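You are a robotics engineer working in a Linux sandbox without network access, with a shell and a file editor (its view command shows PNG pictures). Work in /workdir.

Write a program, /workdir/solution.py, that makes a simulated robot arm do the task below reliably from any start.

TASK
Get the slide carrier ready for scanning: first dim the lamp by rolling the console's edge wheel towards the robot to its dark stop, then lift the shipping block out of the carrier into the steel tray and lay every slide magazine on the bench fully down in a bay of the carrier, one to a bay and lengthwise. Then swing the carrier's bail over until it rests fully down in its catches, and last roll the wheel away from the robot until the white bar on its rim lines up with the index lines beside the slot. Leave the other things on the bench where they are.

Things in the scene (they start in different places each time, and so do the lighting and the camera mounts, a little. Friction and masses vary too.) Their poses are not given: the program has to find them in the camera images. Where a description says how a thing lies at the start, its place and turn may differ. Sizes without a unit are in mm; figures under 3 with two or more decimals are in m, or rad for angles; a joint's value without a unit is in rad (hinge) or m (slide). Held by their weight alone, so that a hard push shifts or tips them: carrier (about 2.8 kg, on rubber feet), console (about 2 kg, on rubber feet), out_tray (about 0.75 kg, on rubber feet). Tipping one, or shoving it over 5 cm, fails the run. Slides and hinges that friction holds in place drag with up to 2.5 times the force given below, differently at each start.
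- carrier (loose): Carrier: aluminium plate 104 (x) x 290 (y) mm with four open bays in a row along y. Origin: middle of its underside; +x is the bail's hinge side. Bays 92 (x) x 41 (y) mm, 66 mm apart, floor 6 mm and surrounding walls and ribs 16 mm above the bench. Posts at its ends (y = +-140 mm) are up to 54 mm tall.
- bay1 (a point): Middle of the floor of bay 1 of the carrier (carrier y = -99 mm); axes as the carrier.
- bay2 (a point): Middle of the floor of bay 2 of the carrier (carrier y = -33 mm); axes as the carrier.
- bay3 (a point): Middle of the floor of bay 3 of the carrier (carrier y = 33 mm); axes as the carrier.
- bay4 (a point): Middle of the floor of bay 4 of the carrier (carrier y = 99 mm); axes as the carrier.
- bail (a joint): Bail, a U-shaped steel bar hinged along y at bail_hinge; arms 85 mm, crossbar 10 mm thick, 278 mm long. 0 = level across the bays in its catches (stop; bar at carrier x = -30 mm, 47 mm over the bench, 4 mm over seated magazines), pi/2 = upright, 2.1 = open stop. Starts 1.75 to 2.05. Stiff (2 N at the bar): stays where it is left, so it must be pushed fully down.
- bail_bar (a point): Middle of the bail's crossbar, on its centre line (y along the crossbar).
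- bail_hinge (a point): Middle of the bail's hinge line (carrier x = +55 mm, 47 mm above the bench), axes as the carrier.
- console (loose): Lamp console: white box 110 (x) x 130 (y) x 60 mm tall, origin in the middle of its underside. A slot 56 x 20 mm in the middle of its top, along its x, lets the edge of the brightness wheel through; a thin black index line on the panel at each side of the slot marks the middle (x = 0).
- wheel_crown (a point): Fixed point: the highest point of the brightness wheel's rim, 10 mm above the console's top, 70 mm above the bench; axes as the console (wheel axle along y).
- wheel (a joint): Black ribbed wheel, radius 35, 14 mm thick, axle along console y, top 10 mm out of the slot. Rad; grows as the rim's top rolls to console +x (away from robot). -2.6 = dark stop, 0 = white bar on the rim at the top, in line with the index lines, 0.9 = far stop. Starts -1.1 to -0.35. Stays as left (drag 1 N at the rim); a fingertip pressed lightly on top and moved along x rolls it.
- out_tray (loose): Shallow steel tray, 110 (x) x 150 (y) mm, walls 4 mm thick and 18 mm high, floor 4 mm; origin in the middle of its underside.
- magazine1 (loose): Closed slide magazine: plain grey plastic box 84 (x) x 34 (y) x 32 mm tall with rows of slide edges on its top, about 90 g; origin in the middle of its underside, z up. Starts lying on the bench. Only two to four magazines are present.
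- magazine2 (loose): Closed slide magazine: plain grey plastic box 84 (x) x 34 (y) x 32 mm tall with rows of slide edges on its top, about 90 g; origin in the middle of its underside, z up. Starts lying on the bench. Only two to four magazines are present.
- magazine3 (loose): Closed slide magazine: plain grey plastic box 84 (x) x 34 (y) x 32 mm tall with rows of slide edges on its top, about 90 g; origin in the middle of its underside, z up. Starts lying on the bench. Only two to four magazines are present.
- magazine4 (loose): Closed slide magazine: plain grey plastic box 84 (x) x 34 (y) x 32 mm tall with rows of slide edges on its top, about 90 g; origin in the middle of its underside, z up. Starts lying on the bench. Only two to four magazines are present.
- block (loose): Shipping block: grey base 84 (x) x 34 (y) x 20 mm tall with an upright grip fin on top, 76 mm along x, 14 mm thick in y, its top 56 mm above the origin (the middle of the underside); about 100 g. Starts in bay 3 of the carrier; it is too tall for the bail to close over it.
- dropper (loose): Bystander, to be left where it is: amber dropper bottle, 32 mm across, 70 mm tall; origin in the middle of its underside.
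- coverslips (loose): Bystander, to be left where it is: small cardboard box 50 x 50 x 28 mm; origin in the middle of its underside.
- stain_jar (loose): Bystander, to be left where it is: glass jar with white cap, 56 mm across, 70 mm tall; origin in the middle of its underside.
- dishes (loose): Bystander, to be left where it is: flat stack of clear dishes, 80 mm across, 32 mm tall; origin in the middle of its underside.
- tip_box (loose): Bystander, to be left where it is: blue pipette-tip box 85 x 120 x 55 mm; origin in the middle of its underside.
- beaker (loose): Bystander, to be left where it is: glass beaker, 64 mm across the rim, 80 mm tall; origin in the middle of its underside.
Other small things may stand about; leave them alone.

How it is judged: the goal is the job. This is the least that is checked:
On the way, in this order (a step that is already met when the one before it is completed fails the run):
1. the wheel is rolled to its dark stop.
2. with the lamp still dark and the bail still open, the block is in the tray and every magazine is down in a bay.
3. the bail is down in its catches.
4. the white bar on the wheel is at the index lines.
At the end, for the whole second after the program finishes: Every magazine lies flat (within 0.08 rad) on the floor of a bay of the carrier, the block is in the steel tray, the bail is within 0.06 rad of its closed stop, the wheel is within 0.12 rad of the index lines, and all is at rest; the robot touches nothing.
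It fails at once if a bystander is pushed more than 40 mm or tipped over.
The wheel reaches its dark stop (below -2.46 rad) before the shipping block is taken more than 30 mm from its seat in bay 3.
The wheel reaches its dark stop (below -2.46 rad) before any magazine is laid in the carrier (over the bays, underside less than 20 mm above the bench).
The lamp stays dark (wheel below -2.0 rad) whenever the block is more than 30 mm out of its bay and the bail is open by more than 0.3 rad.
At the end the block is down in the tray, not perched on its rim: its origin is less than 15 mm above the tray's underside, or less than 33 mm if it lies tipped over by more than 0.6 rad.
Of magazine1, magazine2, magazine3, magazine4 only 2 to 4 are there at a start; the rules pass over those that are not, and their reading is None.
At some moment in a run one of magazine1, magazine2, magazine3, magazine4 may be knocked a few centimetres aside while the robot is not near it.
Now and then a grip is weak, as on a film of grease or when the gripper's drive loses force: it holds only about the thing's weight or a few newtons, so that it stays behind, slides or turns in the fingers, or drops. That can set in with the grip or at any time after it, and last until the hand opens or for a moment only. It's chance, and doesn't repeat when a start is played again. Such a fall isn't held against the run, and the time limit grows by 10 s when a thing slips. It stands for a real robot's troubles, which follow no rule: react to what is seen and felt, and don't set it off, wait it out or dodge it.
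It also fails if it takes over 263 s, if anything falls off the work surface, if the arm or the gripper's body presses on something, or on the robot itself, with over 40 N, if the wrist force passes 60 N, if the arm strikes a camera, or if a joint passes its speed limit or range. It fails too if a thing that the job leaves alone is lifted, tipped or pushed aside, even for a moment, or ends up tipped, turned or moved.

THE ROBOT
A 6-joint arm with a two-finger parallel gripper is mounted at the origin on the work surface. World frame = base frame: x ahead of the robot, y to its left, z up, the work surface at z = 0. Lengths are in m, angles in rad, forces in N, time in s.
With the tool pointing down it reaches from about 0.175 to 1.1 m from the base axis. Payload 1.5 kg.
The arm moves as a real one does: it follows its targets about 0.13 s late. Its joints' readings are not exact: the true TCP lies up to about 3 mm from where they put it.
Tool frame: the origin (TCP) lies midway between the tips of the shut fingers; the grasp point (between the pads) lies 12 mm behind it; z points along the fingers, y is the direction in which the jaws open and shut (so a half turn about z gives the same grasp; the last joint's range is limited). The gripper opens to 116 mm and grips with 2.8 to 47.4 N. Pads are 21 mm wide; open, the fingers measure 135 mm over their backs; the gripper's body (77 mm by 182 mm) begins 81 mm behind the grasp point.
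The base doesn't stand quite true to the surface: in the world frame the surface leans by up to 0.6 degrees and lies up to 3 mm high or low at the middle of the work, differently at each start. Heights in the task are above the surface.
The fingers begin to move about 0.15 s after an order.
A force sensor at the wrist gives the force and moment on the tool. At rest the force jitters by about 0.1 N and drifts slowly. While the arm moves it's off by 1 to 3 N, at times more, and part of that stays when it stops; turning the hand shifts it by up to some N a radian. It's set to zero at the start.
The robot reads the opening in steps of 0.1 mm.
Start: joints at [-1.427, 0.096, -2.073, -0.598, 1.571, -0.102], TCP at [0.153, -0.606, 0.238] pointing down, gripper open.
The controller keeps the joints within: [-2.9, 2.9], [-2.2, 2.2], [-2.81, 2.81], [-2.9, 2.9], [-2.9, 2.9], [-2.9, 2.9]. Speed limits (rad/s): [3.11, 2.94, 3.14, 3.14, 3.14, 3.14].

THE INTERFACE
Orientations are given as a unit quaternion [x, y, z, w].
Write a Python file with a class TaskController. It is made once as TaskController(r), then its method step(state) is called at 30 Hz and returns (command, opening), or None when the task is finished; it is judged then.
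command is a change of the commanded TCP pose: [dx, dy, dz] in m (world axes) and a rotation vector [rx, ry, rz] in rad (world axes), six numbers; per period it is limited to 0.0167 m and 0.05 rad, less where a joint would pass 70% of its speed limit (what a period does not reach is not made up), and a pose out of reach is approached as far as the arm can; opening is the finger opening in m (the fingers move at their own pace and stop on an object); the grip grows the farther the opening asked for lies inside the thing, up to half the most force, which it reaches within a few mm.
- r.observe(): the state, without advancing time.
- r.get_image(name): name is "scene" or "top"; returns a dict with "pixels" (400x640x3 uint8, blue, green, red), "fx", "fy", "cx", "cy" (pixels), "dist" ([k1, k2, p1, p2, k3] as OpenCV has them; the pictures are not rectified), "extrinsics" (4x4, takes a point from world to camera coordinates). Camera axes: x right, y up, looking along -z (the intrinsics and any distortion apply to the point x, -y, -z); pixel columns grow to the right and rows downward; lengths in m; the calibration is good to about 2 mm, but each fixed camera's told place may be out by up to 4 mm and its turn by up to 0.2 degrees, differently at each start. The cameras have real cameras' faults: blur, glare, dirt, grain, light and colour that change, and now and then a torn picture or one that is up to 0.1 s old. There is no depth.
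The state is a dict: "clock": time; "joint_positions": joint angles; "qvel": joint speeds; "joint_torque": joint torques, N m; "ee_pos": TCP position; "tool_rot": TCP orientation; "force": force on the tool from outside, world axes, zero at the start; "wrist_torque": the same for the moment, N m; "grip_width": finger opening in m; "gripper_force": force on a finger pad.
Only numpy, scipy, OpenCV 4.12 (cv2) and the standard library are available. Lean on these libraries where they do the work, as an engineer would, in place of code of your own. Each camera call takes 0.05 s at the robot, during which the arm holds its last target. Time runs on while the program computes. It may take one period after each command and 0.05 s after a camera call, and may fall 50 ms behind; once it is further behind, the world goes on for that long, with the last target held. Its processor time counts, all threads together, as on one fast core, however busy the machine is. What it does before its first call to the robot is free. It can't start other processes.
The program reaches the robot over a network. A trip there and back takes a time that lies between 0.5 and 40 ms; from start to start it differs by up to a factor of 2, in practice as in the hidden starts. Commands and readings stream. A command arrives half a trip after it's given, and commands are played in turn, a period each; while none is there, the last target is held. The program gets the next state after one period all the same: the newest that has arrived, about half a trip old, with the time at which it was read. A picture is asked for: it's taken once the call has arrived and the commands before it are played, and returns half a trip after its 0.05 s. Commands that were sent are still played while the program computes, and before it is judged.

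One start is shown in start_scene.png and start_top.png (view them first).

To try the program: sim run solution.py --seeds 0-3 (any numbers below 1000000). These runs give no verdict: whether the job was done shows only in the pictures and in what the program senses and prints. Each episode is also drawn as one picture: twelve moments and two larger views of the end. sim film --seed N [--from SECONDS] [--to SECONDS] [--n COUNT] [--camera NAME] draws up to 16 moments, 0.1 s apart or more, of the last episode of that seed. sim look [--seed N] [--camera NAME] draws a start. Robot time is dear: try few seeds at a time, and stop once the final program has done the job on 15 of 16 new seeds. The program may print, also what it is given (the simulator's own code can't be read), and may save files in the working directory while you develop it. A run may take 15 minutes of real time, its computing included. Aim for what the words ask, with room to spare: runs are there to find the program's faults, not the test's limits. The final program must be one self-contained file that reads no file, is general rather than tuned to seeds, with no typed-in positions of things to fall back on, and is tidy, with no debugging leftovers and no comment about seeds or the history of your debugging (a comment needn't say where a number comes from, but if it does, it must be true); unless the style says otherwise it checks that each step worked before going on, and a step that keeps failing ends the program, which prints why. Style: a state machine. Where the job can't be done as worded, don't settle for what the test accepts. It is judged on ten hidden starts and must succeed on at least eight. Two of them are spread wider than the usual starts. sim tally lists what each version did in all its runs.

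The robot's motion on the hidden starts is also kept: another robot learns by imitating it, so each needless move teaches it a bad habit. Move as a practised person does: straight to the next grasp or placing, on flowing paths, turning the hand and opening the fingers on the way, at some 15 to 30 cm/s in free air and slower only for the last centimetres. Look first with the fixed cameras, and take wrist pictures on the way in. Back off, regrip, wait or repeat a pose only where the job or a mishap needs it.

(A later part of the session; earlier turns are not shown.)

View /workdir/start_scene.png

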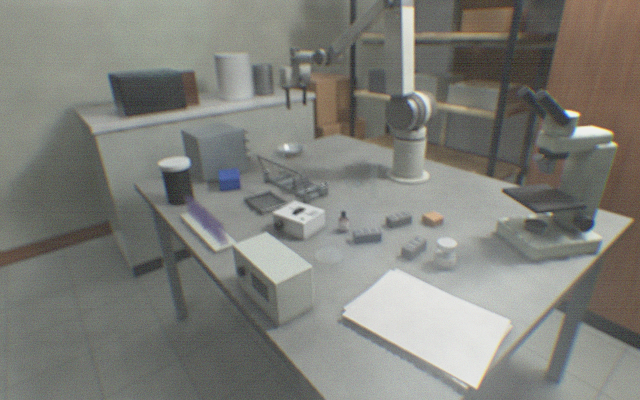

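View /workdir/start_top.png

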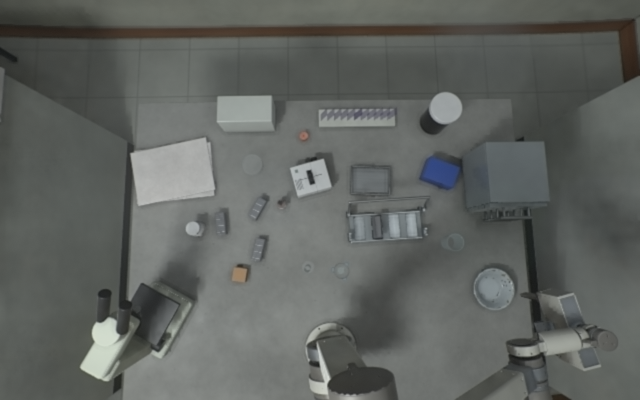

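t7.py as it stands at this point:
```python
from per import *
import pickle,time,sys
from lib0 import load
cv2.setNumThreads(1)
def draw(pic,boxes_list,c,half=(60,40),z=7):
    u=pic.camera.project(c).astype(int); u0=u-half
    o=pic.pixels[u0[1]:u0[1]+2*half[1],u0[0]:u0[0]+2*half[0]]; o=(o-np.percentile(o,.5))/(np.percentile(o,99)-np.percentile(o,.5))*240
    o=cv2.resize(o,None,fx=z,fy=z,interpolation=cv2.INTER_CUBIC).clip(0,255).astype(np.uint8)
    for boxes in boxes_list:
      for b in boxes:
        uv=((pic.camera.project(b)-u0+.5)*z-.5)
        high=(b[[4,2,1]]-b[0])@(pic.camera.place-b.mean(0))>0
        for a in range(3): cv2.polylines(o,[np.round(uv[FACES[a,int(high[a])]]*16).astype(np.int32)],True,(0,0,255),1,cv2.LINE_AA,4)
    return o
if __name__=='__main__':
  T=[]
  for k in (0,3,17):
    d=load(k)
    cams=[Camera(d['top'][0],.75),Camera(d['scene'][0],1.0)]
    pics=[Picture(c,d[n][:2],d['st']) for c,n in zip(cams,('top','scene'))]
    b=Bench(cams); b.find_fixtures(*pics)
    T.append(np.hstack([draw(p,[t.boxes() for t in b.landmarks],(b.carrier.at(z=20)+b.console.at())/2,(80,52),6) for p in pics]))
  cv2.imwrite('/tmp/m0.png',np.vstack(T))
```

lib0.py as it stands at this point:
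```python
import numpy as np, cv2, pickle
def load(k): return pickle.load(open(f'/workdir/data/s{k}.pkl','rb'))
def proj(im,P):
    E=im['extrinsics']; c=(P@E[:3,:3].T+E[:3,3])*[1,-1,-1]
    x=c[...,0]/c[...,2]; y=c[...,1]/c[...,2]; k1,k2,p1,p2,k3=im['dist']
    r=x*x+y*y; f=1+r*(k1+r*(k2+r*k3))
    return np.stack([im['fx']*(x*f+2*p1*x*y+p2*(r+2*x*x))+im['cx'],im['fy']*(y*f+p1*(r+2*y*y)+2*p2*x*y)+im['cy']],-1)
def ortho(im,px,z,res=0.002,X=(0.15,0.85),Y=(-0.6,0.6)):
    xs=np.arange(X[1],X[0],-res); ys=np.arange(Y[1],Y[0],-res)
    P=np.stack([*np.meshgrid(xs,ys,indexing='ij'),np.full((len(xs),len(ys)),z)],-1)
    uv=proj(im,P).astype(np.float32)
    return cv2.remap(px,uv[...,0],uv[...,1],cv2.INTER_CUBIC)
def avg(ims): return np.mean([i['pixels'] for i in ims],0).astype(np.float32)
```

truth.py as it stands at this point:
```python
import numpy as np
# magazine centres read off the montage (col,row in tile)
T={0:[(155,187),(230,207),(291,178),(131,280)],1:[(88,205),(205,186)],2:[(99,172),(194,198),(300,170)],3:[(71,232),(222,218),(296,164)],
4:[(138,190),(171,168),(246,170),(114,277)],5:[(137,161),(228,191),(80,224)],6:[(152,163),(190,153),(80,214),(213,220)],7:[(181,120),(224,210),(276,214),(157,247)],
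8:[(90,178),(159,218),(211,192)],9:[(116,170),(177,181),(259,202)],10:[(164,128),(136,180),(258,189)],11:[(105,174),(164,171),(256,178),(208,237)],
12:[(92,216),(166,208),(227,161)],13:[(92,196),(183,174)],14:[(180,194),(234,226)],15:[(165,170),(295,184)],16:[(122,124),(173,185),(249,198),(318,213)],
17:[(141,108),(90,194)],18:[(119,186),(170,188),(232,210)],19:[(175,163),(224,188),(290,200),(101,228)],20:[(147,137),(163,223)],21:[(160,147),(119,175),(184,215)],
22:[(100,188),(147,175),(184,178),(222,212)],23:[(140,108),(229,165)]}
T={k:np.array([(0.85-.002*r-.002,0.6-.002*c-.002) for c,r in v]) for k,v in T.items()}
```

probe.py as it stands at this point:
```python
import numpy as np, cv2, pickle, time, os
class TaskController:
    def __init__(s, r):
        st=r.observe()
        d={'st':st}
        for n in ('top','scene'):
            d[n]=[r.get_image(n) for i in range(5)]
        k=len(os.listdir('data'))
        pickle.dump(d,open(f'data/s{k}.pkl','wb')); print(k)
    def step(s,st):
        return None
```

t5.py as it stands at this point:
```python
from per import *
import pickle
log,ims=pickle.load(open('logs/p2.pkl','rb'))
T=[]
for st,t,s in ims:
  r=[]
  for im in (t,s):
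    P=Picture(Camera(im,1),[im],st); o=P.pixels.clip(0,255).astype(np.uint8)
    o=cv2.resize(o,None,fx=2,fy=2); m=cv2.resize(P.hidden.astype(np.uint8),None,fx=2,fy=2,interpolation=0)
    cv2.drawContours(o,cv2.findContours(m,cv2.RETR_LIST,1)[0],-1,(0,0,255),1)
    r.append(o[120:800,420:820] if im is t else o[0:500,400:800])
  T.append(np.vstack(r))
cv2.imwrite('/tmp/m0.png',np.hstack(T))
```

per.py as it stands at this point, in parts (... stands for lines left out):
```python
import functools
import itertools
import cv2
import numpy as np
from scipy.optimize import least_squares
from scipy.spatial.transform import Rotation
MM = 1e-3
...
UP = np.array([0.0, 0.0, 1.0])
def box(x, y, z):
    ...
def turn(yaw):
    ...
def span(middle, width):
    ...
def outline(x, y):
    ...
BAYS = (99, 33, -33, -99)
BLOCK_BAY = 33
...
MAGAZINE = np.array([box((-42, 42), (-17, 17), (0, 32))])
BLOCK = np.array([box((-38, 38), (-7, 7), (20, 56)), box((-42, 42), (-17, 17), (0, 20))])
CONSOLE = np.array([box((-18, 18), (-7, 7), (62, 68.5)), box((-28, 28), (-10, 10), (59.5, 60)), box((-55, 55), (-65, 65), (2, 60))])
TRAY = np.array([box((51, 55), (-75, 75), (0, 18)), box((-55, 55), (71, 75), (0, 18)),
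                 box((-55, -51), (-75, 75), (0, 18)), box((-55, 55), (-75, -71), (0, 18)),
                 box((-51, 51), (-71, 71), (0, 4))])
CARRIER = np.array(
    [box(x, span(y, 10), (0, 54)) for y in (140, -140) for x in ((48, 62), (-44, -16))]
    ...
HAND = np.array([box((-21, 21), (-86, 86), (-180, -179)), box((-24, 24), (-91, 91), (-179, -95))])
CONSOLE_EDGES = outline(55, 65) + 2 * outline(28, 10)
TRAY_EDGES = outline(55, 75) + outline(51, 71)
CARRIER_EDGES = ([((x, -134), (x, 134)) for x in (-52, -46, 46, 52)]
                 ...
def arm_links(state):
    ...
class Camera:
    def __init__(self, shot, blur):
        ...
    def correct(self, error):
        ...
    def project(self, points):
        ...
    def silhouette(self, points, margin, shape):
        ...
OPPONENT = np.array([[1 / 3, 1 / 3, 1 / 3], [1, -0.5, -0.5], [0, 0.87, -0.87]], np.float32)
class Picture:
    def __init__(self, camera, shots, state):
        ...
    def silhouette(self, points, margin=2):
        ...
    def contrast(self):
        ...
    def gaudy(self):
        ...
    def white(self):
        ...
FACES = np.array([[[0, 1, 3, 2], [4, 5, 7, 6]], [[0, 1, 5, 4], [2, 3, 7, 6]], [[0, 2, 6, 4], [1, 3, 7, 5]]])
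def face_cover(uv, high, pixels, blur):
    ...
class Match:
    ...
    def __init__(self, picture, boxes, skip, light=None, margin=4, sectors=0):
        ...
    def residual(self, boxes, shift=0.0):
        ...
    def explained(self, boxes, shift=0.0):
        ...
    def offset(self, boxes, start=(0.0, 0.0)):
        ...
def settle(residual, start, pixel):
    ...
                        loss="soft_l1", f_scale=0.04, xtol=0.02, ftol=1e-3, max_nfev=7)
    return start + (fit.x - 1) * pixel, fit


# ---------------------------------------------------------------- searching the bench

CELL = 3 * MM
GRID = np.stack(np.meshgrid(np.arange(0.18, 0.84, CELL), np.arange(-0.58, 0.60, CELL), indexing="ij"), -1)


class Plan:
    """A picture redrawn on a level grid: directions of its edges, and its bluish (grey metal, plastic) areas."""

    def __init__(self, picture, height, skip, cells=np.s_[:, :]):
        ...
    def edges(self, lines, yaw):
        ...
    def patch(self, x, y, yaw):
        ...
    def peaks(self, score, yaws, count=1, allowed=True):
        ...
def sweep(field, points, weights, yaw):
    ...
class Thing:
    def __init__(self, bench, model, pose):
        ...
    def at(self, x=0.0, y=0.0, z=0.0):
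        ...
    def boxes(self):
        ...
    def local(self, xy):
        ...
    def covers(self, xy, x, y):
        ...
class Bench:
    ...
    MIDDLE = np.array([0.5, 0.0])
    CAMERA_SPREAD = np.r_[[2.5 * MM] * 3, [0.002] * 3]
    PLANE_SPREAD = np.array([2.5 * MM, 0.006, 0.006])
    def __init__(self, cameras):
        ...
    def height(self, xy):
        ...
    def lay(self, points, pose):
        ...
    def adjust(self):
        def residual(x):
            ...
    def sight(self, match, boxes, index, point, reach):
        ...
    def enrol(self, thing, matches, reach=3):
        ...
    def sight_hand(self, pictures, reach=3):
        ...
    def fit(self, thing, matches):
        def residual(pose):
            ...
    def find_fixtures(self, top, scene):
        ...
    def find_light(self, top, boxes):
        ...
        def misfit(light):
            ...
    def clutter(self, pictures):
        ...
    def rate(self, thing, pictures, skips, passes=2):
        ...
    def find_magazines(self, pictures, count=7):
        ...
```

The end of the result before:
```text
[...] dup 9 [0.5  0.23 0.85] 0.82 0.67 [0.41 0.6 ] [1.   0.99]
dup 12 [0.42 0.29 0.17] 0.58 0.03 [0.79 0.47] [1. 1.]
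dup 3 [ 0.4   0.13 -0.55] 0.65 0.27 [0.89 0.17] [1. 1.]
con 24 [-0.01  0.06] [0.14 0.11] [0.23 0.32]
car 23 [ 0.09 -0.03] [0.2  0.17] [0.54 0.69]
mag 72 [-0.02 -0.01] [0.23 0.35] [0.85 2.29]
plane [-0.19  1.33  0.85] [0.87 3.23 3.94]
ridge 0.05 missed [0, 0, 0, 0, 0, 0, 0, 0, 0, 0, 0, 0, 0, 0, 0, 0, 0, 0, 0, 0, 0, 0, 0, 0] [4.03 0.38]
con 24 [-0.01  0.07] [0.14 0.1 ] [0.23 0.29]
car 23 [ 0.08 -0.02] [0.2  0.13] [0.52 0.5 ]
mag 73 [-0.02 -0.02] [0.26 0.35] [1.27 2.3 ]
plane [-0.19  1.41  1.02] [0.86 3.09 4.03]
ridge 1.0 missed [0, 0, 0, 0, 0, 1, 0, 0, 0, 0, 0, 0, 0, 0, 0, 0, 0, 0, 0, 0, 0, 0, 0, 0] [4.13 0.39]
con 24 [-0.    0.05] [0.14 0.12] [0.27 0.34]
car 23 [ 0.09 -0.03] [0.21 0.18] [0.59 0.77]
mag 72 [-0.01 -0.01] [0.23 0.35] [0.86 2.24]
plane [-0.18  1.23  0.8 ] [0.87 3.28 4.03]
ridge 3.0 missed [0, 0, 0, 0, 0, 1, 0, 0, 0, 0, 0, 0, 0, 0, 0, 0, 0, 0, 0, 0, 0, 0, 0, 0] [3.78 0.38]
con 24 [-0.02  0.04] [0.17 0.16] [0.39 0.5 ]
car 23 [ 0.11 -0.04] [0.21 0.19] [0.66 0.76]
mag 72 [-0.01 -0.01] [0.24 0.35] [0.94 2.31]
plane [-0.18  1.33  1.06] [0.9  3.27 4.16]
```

```bash
cd /workdir; export OMP_NUM_THREADS=1 OPENBLAS_NUM_THREADS=1; sed -i 's/np.arange(-0.58, 0.60, CELL)/np.arange(-0.49, 0.60, CELL)/; s/RIDGE=\[0.3\]/RIDGE=[0.1]/' per.py; python3 t8.py 0.1 | grep -v '^T'; cat > t9.py <<'E'
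from per import *
from t7 import draw
from lib0 import load
from truth import T
from multiprocessing import Pool
def one(k):
    d=load(k)
    cams=[Camera(d['top'][0],.75),Camera(d['scene'][0],1.0)]
    pics=[Picture(c,d[n][:2],d['st']) for c,n in zip(cams,('top','scene'))]
    b=Bench(cams); b.find_fixtures(*pics); used=set()
    for th,ms,sc,bl,e in b.find_magazines(pics):
        dd=np.linalg.norm(T[k]-th.pose[:2],axis=1)
        if dd.min()<.025 and dd.argmin() not in used: used.add(dd.argmin()); b.enrol(th,ms)
    b.adjust(); out=[]; sk=b.clutter(pics)
    for p,s in zip(pics,sk): p.pixels=p.pixels.copy(); p.pixels[s,1]*=.5
    for c,i,p,uv,w in b.sightings:
        if c is cams[1] and i>2:
            e=np.linalg.norm(c.project(b.landmarks[i].at(z=p[2]*1000))-uv); t=b.landmarks[i]
            o=np.hstack([draw(p,[t.boxes()],t.at(z=16),(24,22),5) for p in pics]); cv2.putText(o,f'{k} {e:.1f}',(3,15),0,.5,(0,255,255),1); out.append((e,o))
    return out
with Pool(4) as p: R=sorted(sum(p.map(one,range(24)),[]),key=lambda x:-x[0])
cv2.imwrite('/tmp/m0.png',np.vstack([np.hstack([x[1] for x in R[i:i+4]]) for i in range(0,16,4)]))
E
python3 t9.py
```

View /tmp/m0.png

```text
ridge 0.1 missed [0, 0, 0, 0, 0, 0, 0, 0, 0, 0, 0, 0, 0, 0, 0, 0, 0, 0, 0, 0, 0, 0, 0, 0] [0.62 0.37]
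F 9 [ 0.83 -0.39 -2.04] 0.68 0.68 [0.65 0.56] [1.   0.48]
F 21 [0.64 0.47 0.16] 0.54 0.38 [0.59 0.65] [1.   0.84]
F 9 [0.25 0.53 1.18] 0.58 0.34 [0.56 0.61] [1. 1.]
F 15 [0.64 0.45 0.13] 0.42 0.15 [0.66 0.77] [1.   0.25]
F 6 [ 0.8   0.56 -1.37] 0.58 0.58 [0.55 0.48] [1.   0.69]
F 7 [ 0.57  0.51 -1.45] 0.56 0.18 [0.57 0.51] [1.   0.93]
F 0 [ 0.61 -0.23 -1.56] 0.60 0.36 [0.29 0.68] [1.   0.62]
F 6 [ 0.81  0.54 -1.35] 0.54 0.45 [0.59 0.49] [1.   0.67]
F 20 [ 0.58 -0.19 -1.57] 0.70 0.57 [0.51 0.25] [1.   0.79]
F 9 [ 0.82 -0.43 -1.74] 0.66 0.68 [0.4  0.42] [1.   0.53]
F 0 [ 0.61 -0.21 -1.6 ] 0.55 0.25 [0.29 0.75] [1.  0.5]
F 3 [0.23 0.6  1.03] 0.52 0.15 [0.72 0.36] [1.   0.79]
F 6 [ 0.29 -0.05 -1.25] 0.71 0.86 [0.43 0.27] [1. 1.]
F 11 [ 0.82 -0.42 -2.04] 0.48 0.48 [0.63 0.53] [1.   0.48]
F 22 [ 0.58  0.47 -1.41] 0.69 0.40 [0.45 0.26] [1.   0.68]
F 7 [0.64 0.45 0.15] 0.57 0.39 [0.65 0.29] [1.   0.34]
F 5 [ 0.83 -0.4  -2.1 ] 0.62 0.67 [0.64 0.22] [1.   0.54]
F 18 [ 0.22 -0.03 -0.12] 0.44 0.29 [0.6  0.58] [1.   0.97]
F 16 [0.5  0.47 1.39] 0.70 0.86 [0.54 0.12] [1.   0.96]
F 20 [ 0.8  -0.47 -1.82] 0.58 0.66 [0.39 0.49] [1.   0.61]
F 21 [ 0.53  0.46 -1.31] 0.72 0.89 [0.39 0.2 ] [1.   0.99]
F 18 [ 0.29 -0.04 -1.34] 0.62 0.75 [0.43 0.36] [1. 1.]
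dup 0 [ 0.44  0.14 -0.15] 0.91 0.97 [0.77 0.78] [1. 1.]
dup 23 [ 0.63  0.32 -0.03] 0.59 0.25 [0.78 0.84] [1. 1.]
dup 9 [0.5  0.23 0.83] 0.82 0.67 [0.43 0.62] [1.   0.99]
dup 12 [0.42 0.29 0.17] 0.59 0.02 [0.79 0.47] [1. 1.]
dup 3 [ 0.4   0.13 -0.55] 0.65 0.26 [0.89 0.17] [1. 1.]
con 24 [-0.    0.06] [0.13 0.11] [0.23 0.3 ]
car 23 [ 0.07 -0.02] [0.2  0.14] [0.5  0.57]
mag 73 [-0.02 -0.02] [0.24 0.35] [1.04 2.27]
plane [-0.19  1.32  0.94] [0.86 3.17 3.99]
```

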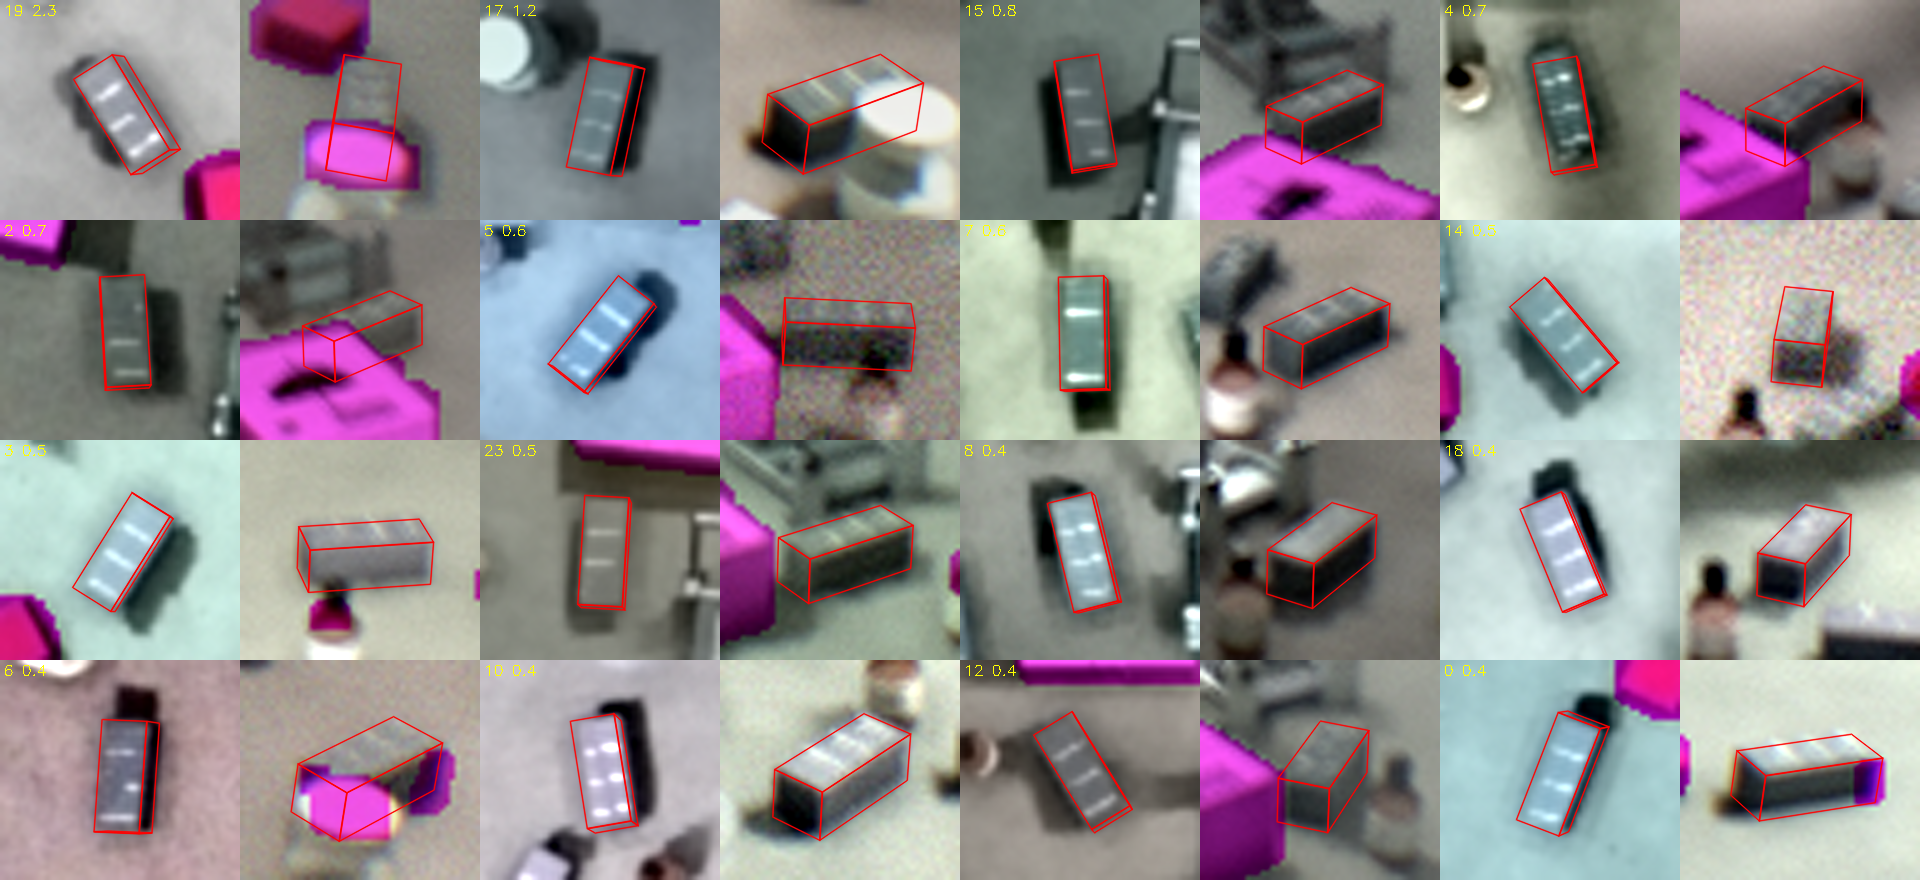

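```bash
cd /workdir; export OMP_NUM_THREADS=1 OPENBLAS_NUM_THREADS=1; sed -i 's/range(5)/range(3)/' probe.py; sim run probe.py --seeds 24-55 | grep -c ran; cat > t10.py <<'E'
from per import *
from t7 import draw
from lib0 import load
from multiprocessing import Pool
import pickle
np.set_printoptions(precision=2,suppress=True,linewidth=220)
def sample(pic,img,thing,xs,ys,z):
    P=np.stack([*np.meshgrid(xs,ys,indexing='ij'),np.full((len(xs),len(ys)),z)],-1)*MM
    return cv2.remap(img,pic.camera.project(thing.bench.lay(P,thing.pose)).astype(np.float32),None,cv2.INTER_LINEAR)
def one(k):
    d=load(k)
    cams=[Camera(d['top'][0],.75),Camera(d['scene'][0],1.0)]
    pics=[Picture(c,d[n][:2],d['st']) for c,n in zip(cams,('top','scene'))]
    b=Bench(cams); b.find_fixtures(*pics); out=[]; kept=[]
    for th,ms,sc,bl,e in sorted(b.find_magazines(pics,9),key=lambda c:-(c[2]+sum(c[4])/2)):
        if any(t.covers(th.pose,70,40) for t in kept): continue
        kept.append(th)
        g=np.log(sample(pics[0],pics[0].pixels,th,np.arange(-39,40,3),np.arange(-9,10,3),32).mean(2)+10)
        stripes=np.sqrt((np.diff(g,2,axis=0).mean(1)**2).mean()); along=np.sqrt((np.diff(g,2,axis=1).mean(0)**2).mean())
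        c=sample(pics[0],pics[0].contrast,th,np.arange(-36,37,6),np.arange(-12,13,6),32).reshape(-1,3)
        ring=pics[0].silhouette(th.boxes(),6)&~pics[0].silhouette(th.boxes(),2)
        r=pics[0].contrast[ring]
        side=ms[1].paint[:2,0].min()-ms[1].paint[3,0] if ms[1].seen else 0
        f=np.r_[sc,bl,e,stripes*10,along*10,np.median(c,0)*[1,10,10],np.percentile(r[:,0],[25,75]),np.median(abs(r[:,1]))*10,side]
        o=np.hstack([draw(p,[],th.at(z=16),(18,18),3) for p in pics]); cv2.putText(o,f'{k}',(3,12),0,.4,(0,255,255),1)
        out.append((k,th.pose,f,o))
    return out,(b.console_score,b.carrier_score,b.tray_score),b.carrier.pose,b.carrier.local(b.tray.pose)
with Pool(4) as p: Q=p.map(one,range(56))
R=sum([q[0] for q in Q],[]); print(np.min([q[1] for q in Q],0),np.min([q[2] for q in Q],0),np.max([q[2] for q in Q],0),np.min([q[3] for q in Q],0),np.max([q[3] for q in Q],0))
R.sort(key=lambda r:-(r[2][0]+r[2][2:4].mean())); pickle.dump(R,open('logs/f.pkl','wb')); print(len(R))
for i,r in enumerate(R): cv2.putText(r[3],f'#{i}',(150,12),0,.4,(0,255,0),1)
cv2.imwrite('/tmp/m0.png',np.vstack([np.hstack([x[3] for x in R[i:i+9]]) for i in range(117,243,9)]))
for i in range(140,215): print(i,R[i][0],R[i][1],R[i][2])
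E
python3 t10.py
```

View /tmp/m0.png

```text
32
[0.87 0.83 0.54] [ 0.38 -0.31 -0.13] [ 0.55 -0.05  0.12] [ 134.33 -248.75] [302.29 200.5 ]
393
140 23 [ 0.63  0.32 -0.03] [ 0.82  0.47  0.78  0.83  0.42  0.08 -0.07  0.22  0.04 -0.06 -0.02  0.06 -0.57]
141 11 [0.38 0.18 0.53] [ 0.99  0.77  0.48  0.8   0.35  0.06 -0.03  0.36  0.01 -0.1  -0.01  0.05 -0.39]
142 39 [ 0.5  -0.02 -0.52] [ 0.83  0.63  0.73  0.84  0.33  0.03 -0.    0.27  0.1  -0.05 -0.01  0.04 -0.54]
143 48 [ 0.42  0.11 -0.16] [ 1.13  1.18  0.72  0.25  0.46  0.03 -0.01  0.5   0.39 -0.49 -0.01  0.07 -0.37]
144 40 [ 0.55  0.35 -0.57] [ 0.86  0.58  0.74  0.76  0.41  0.1  -0.03  0.28  0.15 -0.06 -0.01  0.03 -0.46]
145 33 [ 0.52 -0.   -0.02] [ 0.88  0.64  0.82  0.62  0.49  0.02 -0.03  0.23  0.2  -0.08  0.01  0.05 -0.19]
146 14 [0.47 0.24 0.24] [ 1.03  0.92  0.65  0.47  0.43  0.06 -0.1   0.44  0.38 -0.19 -0.04  0.04 -0.48]
147 1 [0.47 0.19 0.4 ] [ 0.93  0.84  0.68  0.63  0.5   0.04 -0.07  0.41  0.17 -0.04 -0.    0.05 -0.53]
148 11 [ 0.49  0.09 -0.27] [ 0.98  0.9   0.34  0.85  0.42  0.13 -0.03  0.37  0.06 -0.1   0.03  0.02 -0.53]
149 5 [0.53 0.33 0.15] [ 0.85  0.64  0.86  0.58  0.34  0.03 -0.02  0.33  0.22 -0.04  0.01  0.03 -0.56]
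150 48 [ 0.54  0.24 -0.43] [ 1.01  0.94  0.82  0.29  0.3   0.15  0.01  0.41  0.32 -0.21  0.01  0.05 -0.33]
151 45 [ 0.51  0.4  -0.25] [ 0.95  0.56  0.92  0.32  0.22  0.04  0.1   0.25  0.13 -0.08  0.01  0.02 -0.12]
152 46 [0.44 0.45 0.3 ] [ 0.91  0.69  0.64  0.66  0.5   0.13 -0.08  0.31  0.29 -0.08 -0.01  0.03 -0.58]
153 55 [ 0.41  0.47 -0.06] [ 0.93  0.71  0.68  0.56  0.4   0.02 -0.15  0.33  0.37 -0.25 -0.13  0.05 -0.43]
154 3 [ 0.39  0.46 -0.52] [ 0.94  0.94  0.72  0.48  0.45  0.03 -0.05  0.56 -0.03 -0.3   0.01  0.05 -0.2 ]
155 5 [ 0.47  0.14 -0.68] [ 0.87  0.8   0.8   0.52  0.43  0.07 -0.03  0.42  0.28 -0.05  0.01  0.06 -0.48]
156 49 [ 0.48  0.38 -0.29] [ 0.87  0.78  0.69  0.61  0.47  0.14 -0.08  0.34  0.14 -0.37 -0.03  0.04 -0.29]
157 31 [0.42 0.3  0.11] [ 0.94  0.56  0.31  0.83  0.5   0.07 -0.04  0.19 -0.01 -0.08 -0.01  0.07 -0.44]
158 31 [ 0.41  0.13 -0.08] [ 0.81  0.56  0.48  0.89  0.48  0.08 -0.04  0.27 -0.1  -0.2   0.03  0.06 -0.53]
159 1 [0.43 0.42 0.5 ] [ 0.8   0.59  0.74  0.65  0.23  0.02 -0.03  0.33  0.11 -0.06  0.    0.07 -0.47]
160 19 [ 0.47  0.15 -0.68] [ 0.91  0.83  0.72  0.45  0.53  0.07 -0.02  0.33  0.08 -0.08  0.01  0.02 -0.53]
161 19 [0.39 0.39 0.57] [ 1.01  0.83  0.59  0.31  0.58  0.11 -0.06  0.37  0.09 -0.11 -0.03  0.02 -0.27]
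162 31 [0.63 0.23 0.12] [ 0.92  0.67  0.36  0.7   0.25  0.09 -0.09  0.34  0.05 -0.13 -0.07  0.1  -0.37]
163 31 [ 0.47 -0.04 -0.51] [ 0.76  0.56  0.56  0.82  0.54  0.1  -0.09  0.19 -0.06 -0.16 -0.    0.05 -0.46]
164 23 [ 0.52  0.14 -0.04] [ 0.8   0.18  0.57  0.61  0.52  0.03 -0.06  0.04 -0.02 -0.37 -0.03  0.1  -0.42]
165 28 [ 0.76  0.52 -1.36] [ 0.75  0.89  0.58  0.64  0.02  0.02  0.45  0.62  0.06 -0.1   0.47  0.35  0.15]
166 17 [ 0.46  0.42 -0.17] [ 0.91  0.81  0.62  0.25  0.35  0.09 -0.02  0.32  0.37 -0.17  0.02  0.04 -0.36]
167 22 [0.42 0.16 0.03] [ 0.81  0.81  0.2   0.83  0.25  0.01 -0.01  0.41  0.15 -0.09  0.06  0.14 -0.42]
168 2 [0.51 0.   0.07] [ 0.71  0.54  0.56  0.62  0.58  0.04 -0.12  0.23  0.2  -0.38 -0.03  0.03 -0.22]
169 5 [ 0.4   0.44 -0.26] [ 0.63  0.29  0.81  0.52  0.2   0.03  0.07  0.14  0.11 -0.02  0.04  0.03 -0.7 ]
170 9 [ 0.83 -0.39 -2.04] [ 0.68  0.68  0.65  0.56  0.22  0.09 -0.67  0.09  0.07 -0.07  0.03  0.07 -0.11]
171 48 [ 0.76  0.57 -1.3 ] [ 0.65  0.89  0.51  0.65  0.01  0.01  0.38  0.68  0.31 -0.04  0.39  0.66  0.24]
172 48 [ 0.57  0.56 -1.44] [0.76 0.93 0.57 0.35 0.02 0.11 0.4  0.64 0.35 0.03 0.41 0.62 0.02]
173 41 [0.22 0.53 1.08] [ 0.6   0.06  0.65  0.58  0.05  0.15 -0.46  0.    0.03 -0.14  0.01  0.06 -0.35]
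174 51 [0.45 0.5  0.56] [ 0.77  0.83  0.48  0.34  0.33  0.05  0.26  0.42  0.15 -0.03  0.05  0.05 -0.44]
175 21 [0.64 0.47 0.16] [ 0.54  0.38  0.59  0.65  0.02  0.02  0.37  0.21  0.22 -0.05  0.36  0.17  0.06]
176 9 [0.25 0.53 1.18] [ 0.58  0.34  0.56  0.61  0.07  0.05 -0.44  0.12  0.2  -0.41 -0.    0.05 -0.35]
177 51 [ 0.77  0.52 -1.4 ] [ 0.69  0.79  0.49  0.45  0.01  0.13  0.36  0.38  0.13 -0.03  0.35  0.33 -0.75]
178 50 [ 0.84 -0.02 -1.61] [ 0.64  0.92  0.71  0.3   0.13  0.1   0.49  0.45  0.12 -0.01  0.2   0.18  0.07]
179 30 [ 0.84 -0.42 -2.08] [ 0.53  0.66  0.62  0.62  0.18  0.51 -1.03  0.44  0.08 -0.71  0.02  0.09 -0.46]
180 15 [0.64 0.45 0.13] [ 0.42  0.15  0.66  0.77  0.02  0.05  0.41  0.12 -0.05  0.01  0.4   0.08 -0.01]
181 51 [ 0.58  0.47 -1.16] [ 0.73  0.88  0.57  0.21  0.04  0.05  0.3   0.44  0.2  -0.04  0.28  0.24  0.05]
182 36 [ 0.62 -0.18 -1.55] [ 0.62  0.32  0.49  0.48  0.2   1.09 -0.16  0.43  0.18 -0.05  0.22  0.16 -0.09]
183 6 [ 0.8   0.56 -1.37] [ 0.58  0.58  0.55  0.48  0.05  0.03  0.01  0.23 -0.21  0.01  0.3   0.22 -0.23]
184 7 [ 0.57  0.51 -1.45] [ 0.56  0.18  0.57  0.51  0.04  0.44  0.27  0.27  0.05 -0.01  0.38  0.25  0.06]
185 35 [ 0.5  -0.01 -0.29] [ 0.65  0.45  0.72  0.16  0.41  0.05 -0.05  0.17  0.19 -0.22 -0.03  0.02 -0.36]
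186 0 [ 0.61 -0.23 -1.56] [ 0.6   0.36  0.29  0.68  0.04  0.52 -0.09  0.34  0.07 -0.01  0.12  0.22 -0.19]
187 46 [ 0.29 -0.04 -1.18] [ 0.69  0.91  0.45  0.33  0.29  0.11 -0.1   0.37  0.38 -0.29 -0.12  0.03 -0.21]
188 54 [ 0.29 -0.05 -1.24] [ 0.69  0.94  0.46  0.31  0.31  0.12 -0.11  0.42  0.36 -0.31 -0.19  0.03 -0.19]
189 24 [0.64 0.46 0.16] [ 0.52  0.29  0.66  0.44  0.01  0.    0.42  0.16  0.13 -0.03  0.38  0.12  0.04]
190 20 [ 0.58 -0.19 -1.57] [ 0.7   0.57  0.51  0.25  0.19  0.95 -0.07  0.64  0.07 -0.07  0.1   0.24 -0.26]
191 26 [ 0.82 -0.4  -1.78] [ 0.53  0.74  0.61  0.46  0.14  0.05 -0.71  0.24  0.08 -0.01  0.1   0.04 -0.05]
192 46 [ 0.52 -0.29 -1.58] [ 0.54 -0.14  0.4   0.66  0.03  0.08  0.05 -0.04 -0.05 -0.12  0.1   0.12  0.07]
193 25 [ 0.62 -0.19 -1.6 ] [ 0.68  0.4   0.39  0.37  0.08  1.18 -0.03  0.35 -0.03  0.    0.48  0.2   0.03]
194 3 [0.23 0.6  1.03] [ 0.52  0.15  0.72  0.36  0.04  0.24  0.31 -0.05 -0.19 -0.54  0.05  0.06 -0.15]
195 48 [ 0.77  0.5  -1.36] [ 0.7   0.81  0.61  0.1   0.01  0.01  0.37  0.65  0.33 -0.07  0.38  0.16  0.12]
196 6 [ 0.29 -0.05 -1.25] [ 0.71  0.86  0.43  0.27  0.27  0.08 -0.16  0.39  0.4  -0.32 -0.15  0.05 -0.14]
197 40 [ 0.63 -0.4  -1.55] [ 0.63  0.68  0.4   0.45  0.17  0.12 -0.4   0.29  0.12 -0.09  0.12  0.21 -0.22]
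198 30 [ 0.64  0.2  -0.23] [ 0.46  0.09  0.44  0.73  0.11  0.07 -0.38  0.03  0.03 -0.02  0.37  0.03 -0.42]
199 11 [ 0.82 -0.42 -2.04] [ 0.48  0.48  0.63  0.53  0.09  0.03 -0.36  0.25 -0.02  0.    0.11  0.04 -0.33]
200 22 [ 0.58  0.47 -1.41] [ 0.69  0.4   0.45  0.26  0.11  0.5   0.26  0.26  0.16 -0.13  0.29  0.08  0.01]
201 7 [0.64 0.45 0.15] [ 0.57  0.39  0.65  0.29  0.01  0.04  0.38  0.32  0.07  0.02  0.37  0.29 -0.11]
202 5 [ 0.83 -0.4  -2.1 ] [ 0.62  0.67  0.64  0.22  0.11  0.03 -0.67  0.22  0.12 -0.09  0.03  0.04 -0.09]
203 18 [ 0.22 -0.03 -0.12] [ 0.44  0.29  0.6   0.58  0.08  0.04 -0.38  0.02  0.07 -0.4  -0.32  0.03 -0.12]
204 16 [0.5  0.47 1.39] [ 0.7   0.86  0.54  0.12  0.37  0.05  0.34  0.35  0.16 -0.1  -0.    0.06 -0.15]
205 40 [ 0.8   0.57 -1.41] [ 0.43  0.2   0.62  0.59  0.01  0.02 -0.05  0.1  -0.   -0.06  0.23  0.12 -0.28]
206 39 [ 0.63  0.18 -0.01] [ 0.49  0.49  0.39  0.71  0.04  0.11 -0.07  0.25  0.04  0.    0.23  0.14 -0.35]
207 32 [0.51 0.49 1.5 ] [ 0.7   0.88  0.53  0.13  0.46  0.05  0.42  0.38 -0.01 -0.15  0.01  0.03 -0.19]
208 54 [ 0.57  0.49 -1.3 ] [ 0.58  0.3   0.28  0.62  0.06  0.09  0.25  0.09  0.04 -0.03  0.26  0.06  0.01]
209 48 [0.64 0.44 0.17] [ 0.65  0.8   0.67  0.08  0.02  0.05  0.41  0.71  0.4   0.02  0.4   0.35 -0.36]
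210 20 [ 0.8  -0.47 -1.82] [ 0.58  0.66  0.39  0.49  0.13  0.02 -0.12 -0.    0.01 -0.32  0.2   0.07 -0.57]
211 38 [ 0.58  0.47 -1.42] [ 0.59  0.23  0.54  0.32  0.18  0.37  0.33  0.18  0.03 -0.01  0.37  0.03  0.03]
212 24 [0.74 0.47 0.22] [ 0.47  0.26  0.63  0.47  0.02  0.01  0.37  0.15  0.11 -0.15  0.35  0.1   0.13]
213 21 [ 0.53  0.46 -1.31] [ 0.72  0.89  0.39  0.2   0.3   0.04  0.29  0.5   0.29 -0.18 -0.    0.05 -0.11]
214 21 [0.75 0.48 0.24] [ 0.59  0.43  0.58  0.25  0.03  0.02  0.39  0.24  0.2  -0.06  0.37  0.09 -0.26]
```

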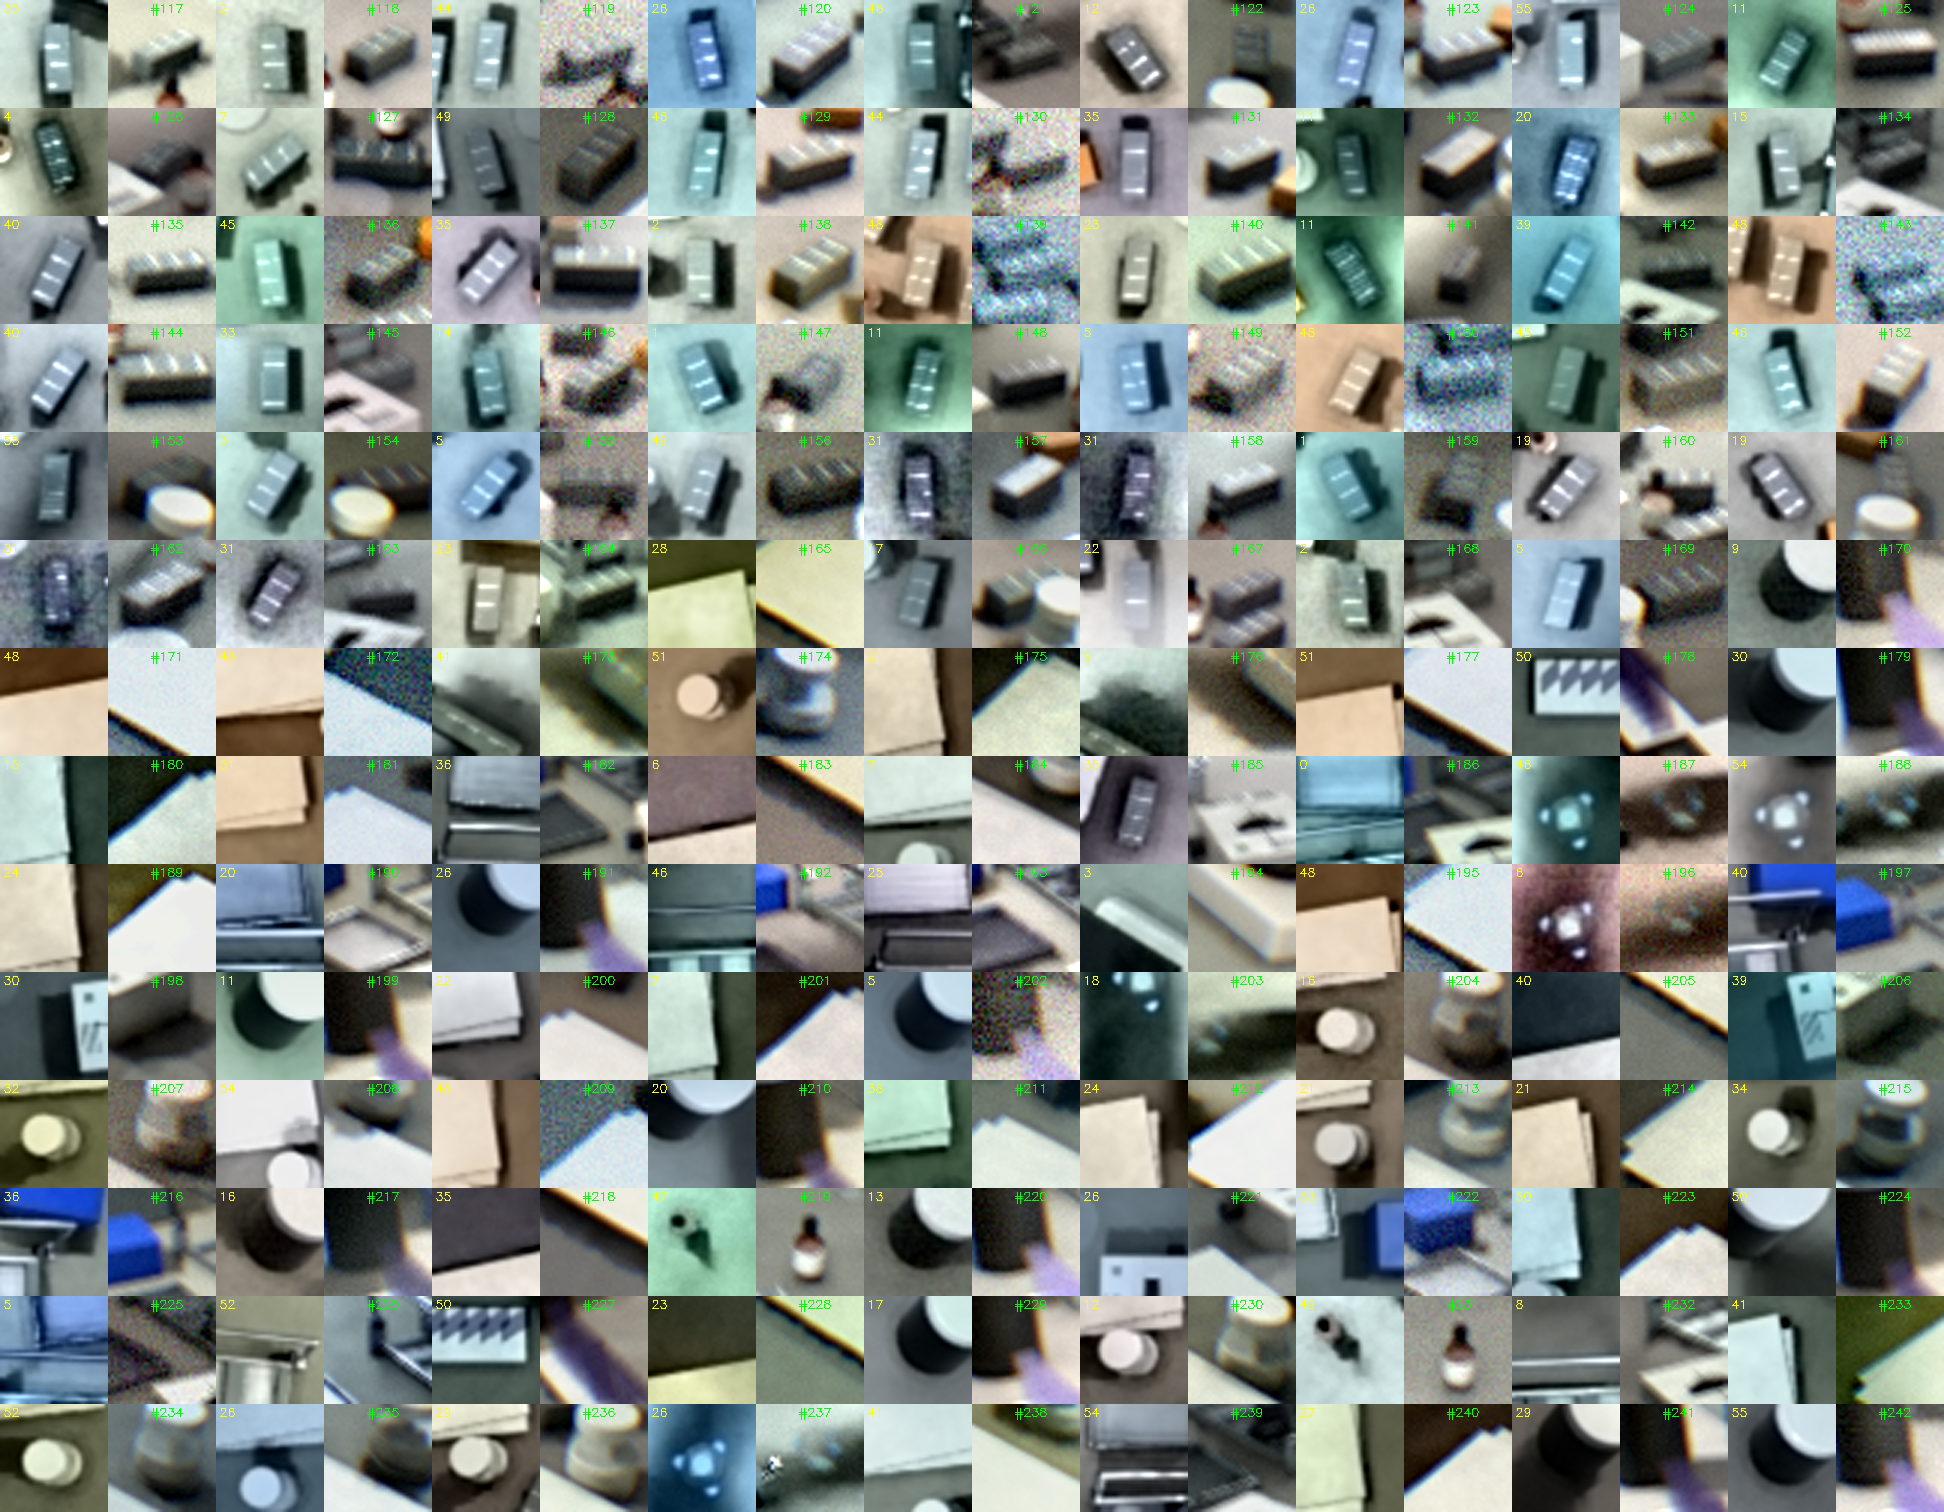

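```bash
cd /workdir; python3 -c "
import pickle,numpy as np
np.set_printoptions(precision=2,suppress=True,linewidth=220)
R=pickle.load(open('logs/f.pkl','rb')); F=np.array([r[2] for r in R]); y=np.array([i<170 and i!=165 or i==185 for i in range(len(R))])
print(F[y].min(0),F[y].max(0),sep='\n')
sc,bl,e0,e1,st,al,br,b,g,r25,r75,rb,side=F.T
for nm,S in dict(a=sc-.5*bl+.2*np.minimum(bl,.8)+(e0+e1)/4+np.maximum(e0,e1)/2+np.clip(st-al,0,.3)-3*np.maximum(abs(br)-.18,0)-2*np.maximum(r75-.07,0),
  b=sc-.5*bl+.2*np.minimum(bl,.8)+np.maximum(e0,e1)+np.clip(st-al,0,.3)-3*np.maximum(abs(br)-.18,0)).items():
  print(nm,np.sort(S[y])[:10],np.sort(S[~y])[::-1][:10],np.nonzero(~y)[0][np.argsort(-S[~y])[:10]])
"
```

```text
[ 0.63  0.18  0.2   0.16  0.16  0.01 -0.23  0.04 -0.13 -0.49 -0.13  0.01 -0.7 ]
[ 1.38  1.23  0.92  0.95  0.82  0.27  0.15  0.83  0.5  -0.01  0.06  0.14 -0.1 ]
a [1.4  1.44 1.45 1.46 1.48 1.5  1.54 1.55 1.58 1.59] [1.22 1.12 1.12 1.11 1.11 1.07 1.04 1.03 1.03 1.03] [255 192 250 219 340 244 341 275 237 277]
b [1.47 1.51 1.54 1.55 1.57 1.59 1.62 1.64 1.65 1.65] [1.25 1.25 1.24 1.2  1.17 1.17 1.15 1.15 1.14 1.14] [250 255 192 244 186 305 340 275 341 219]
```

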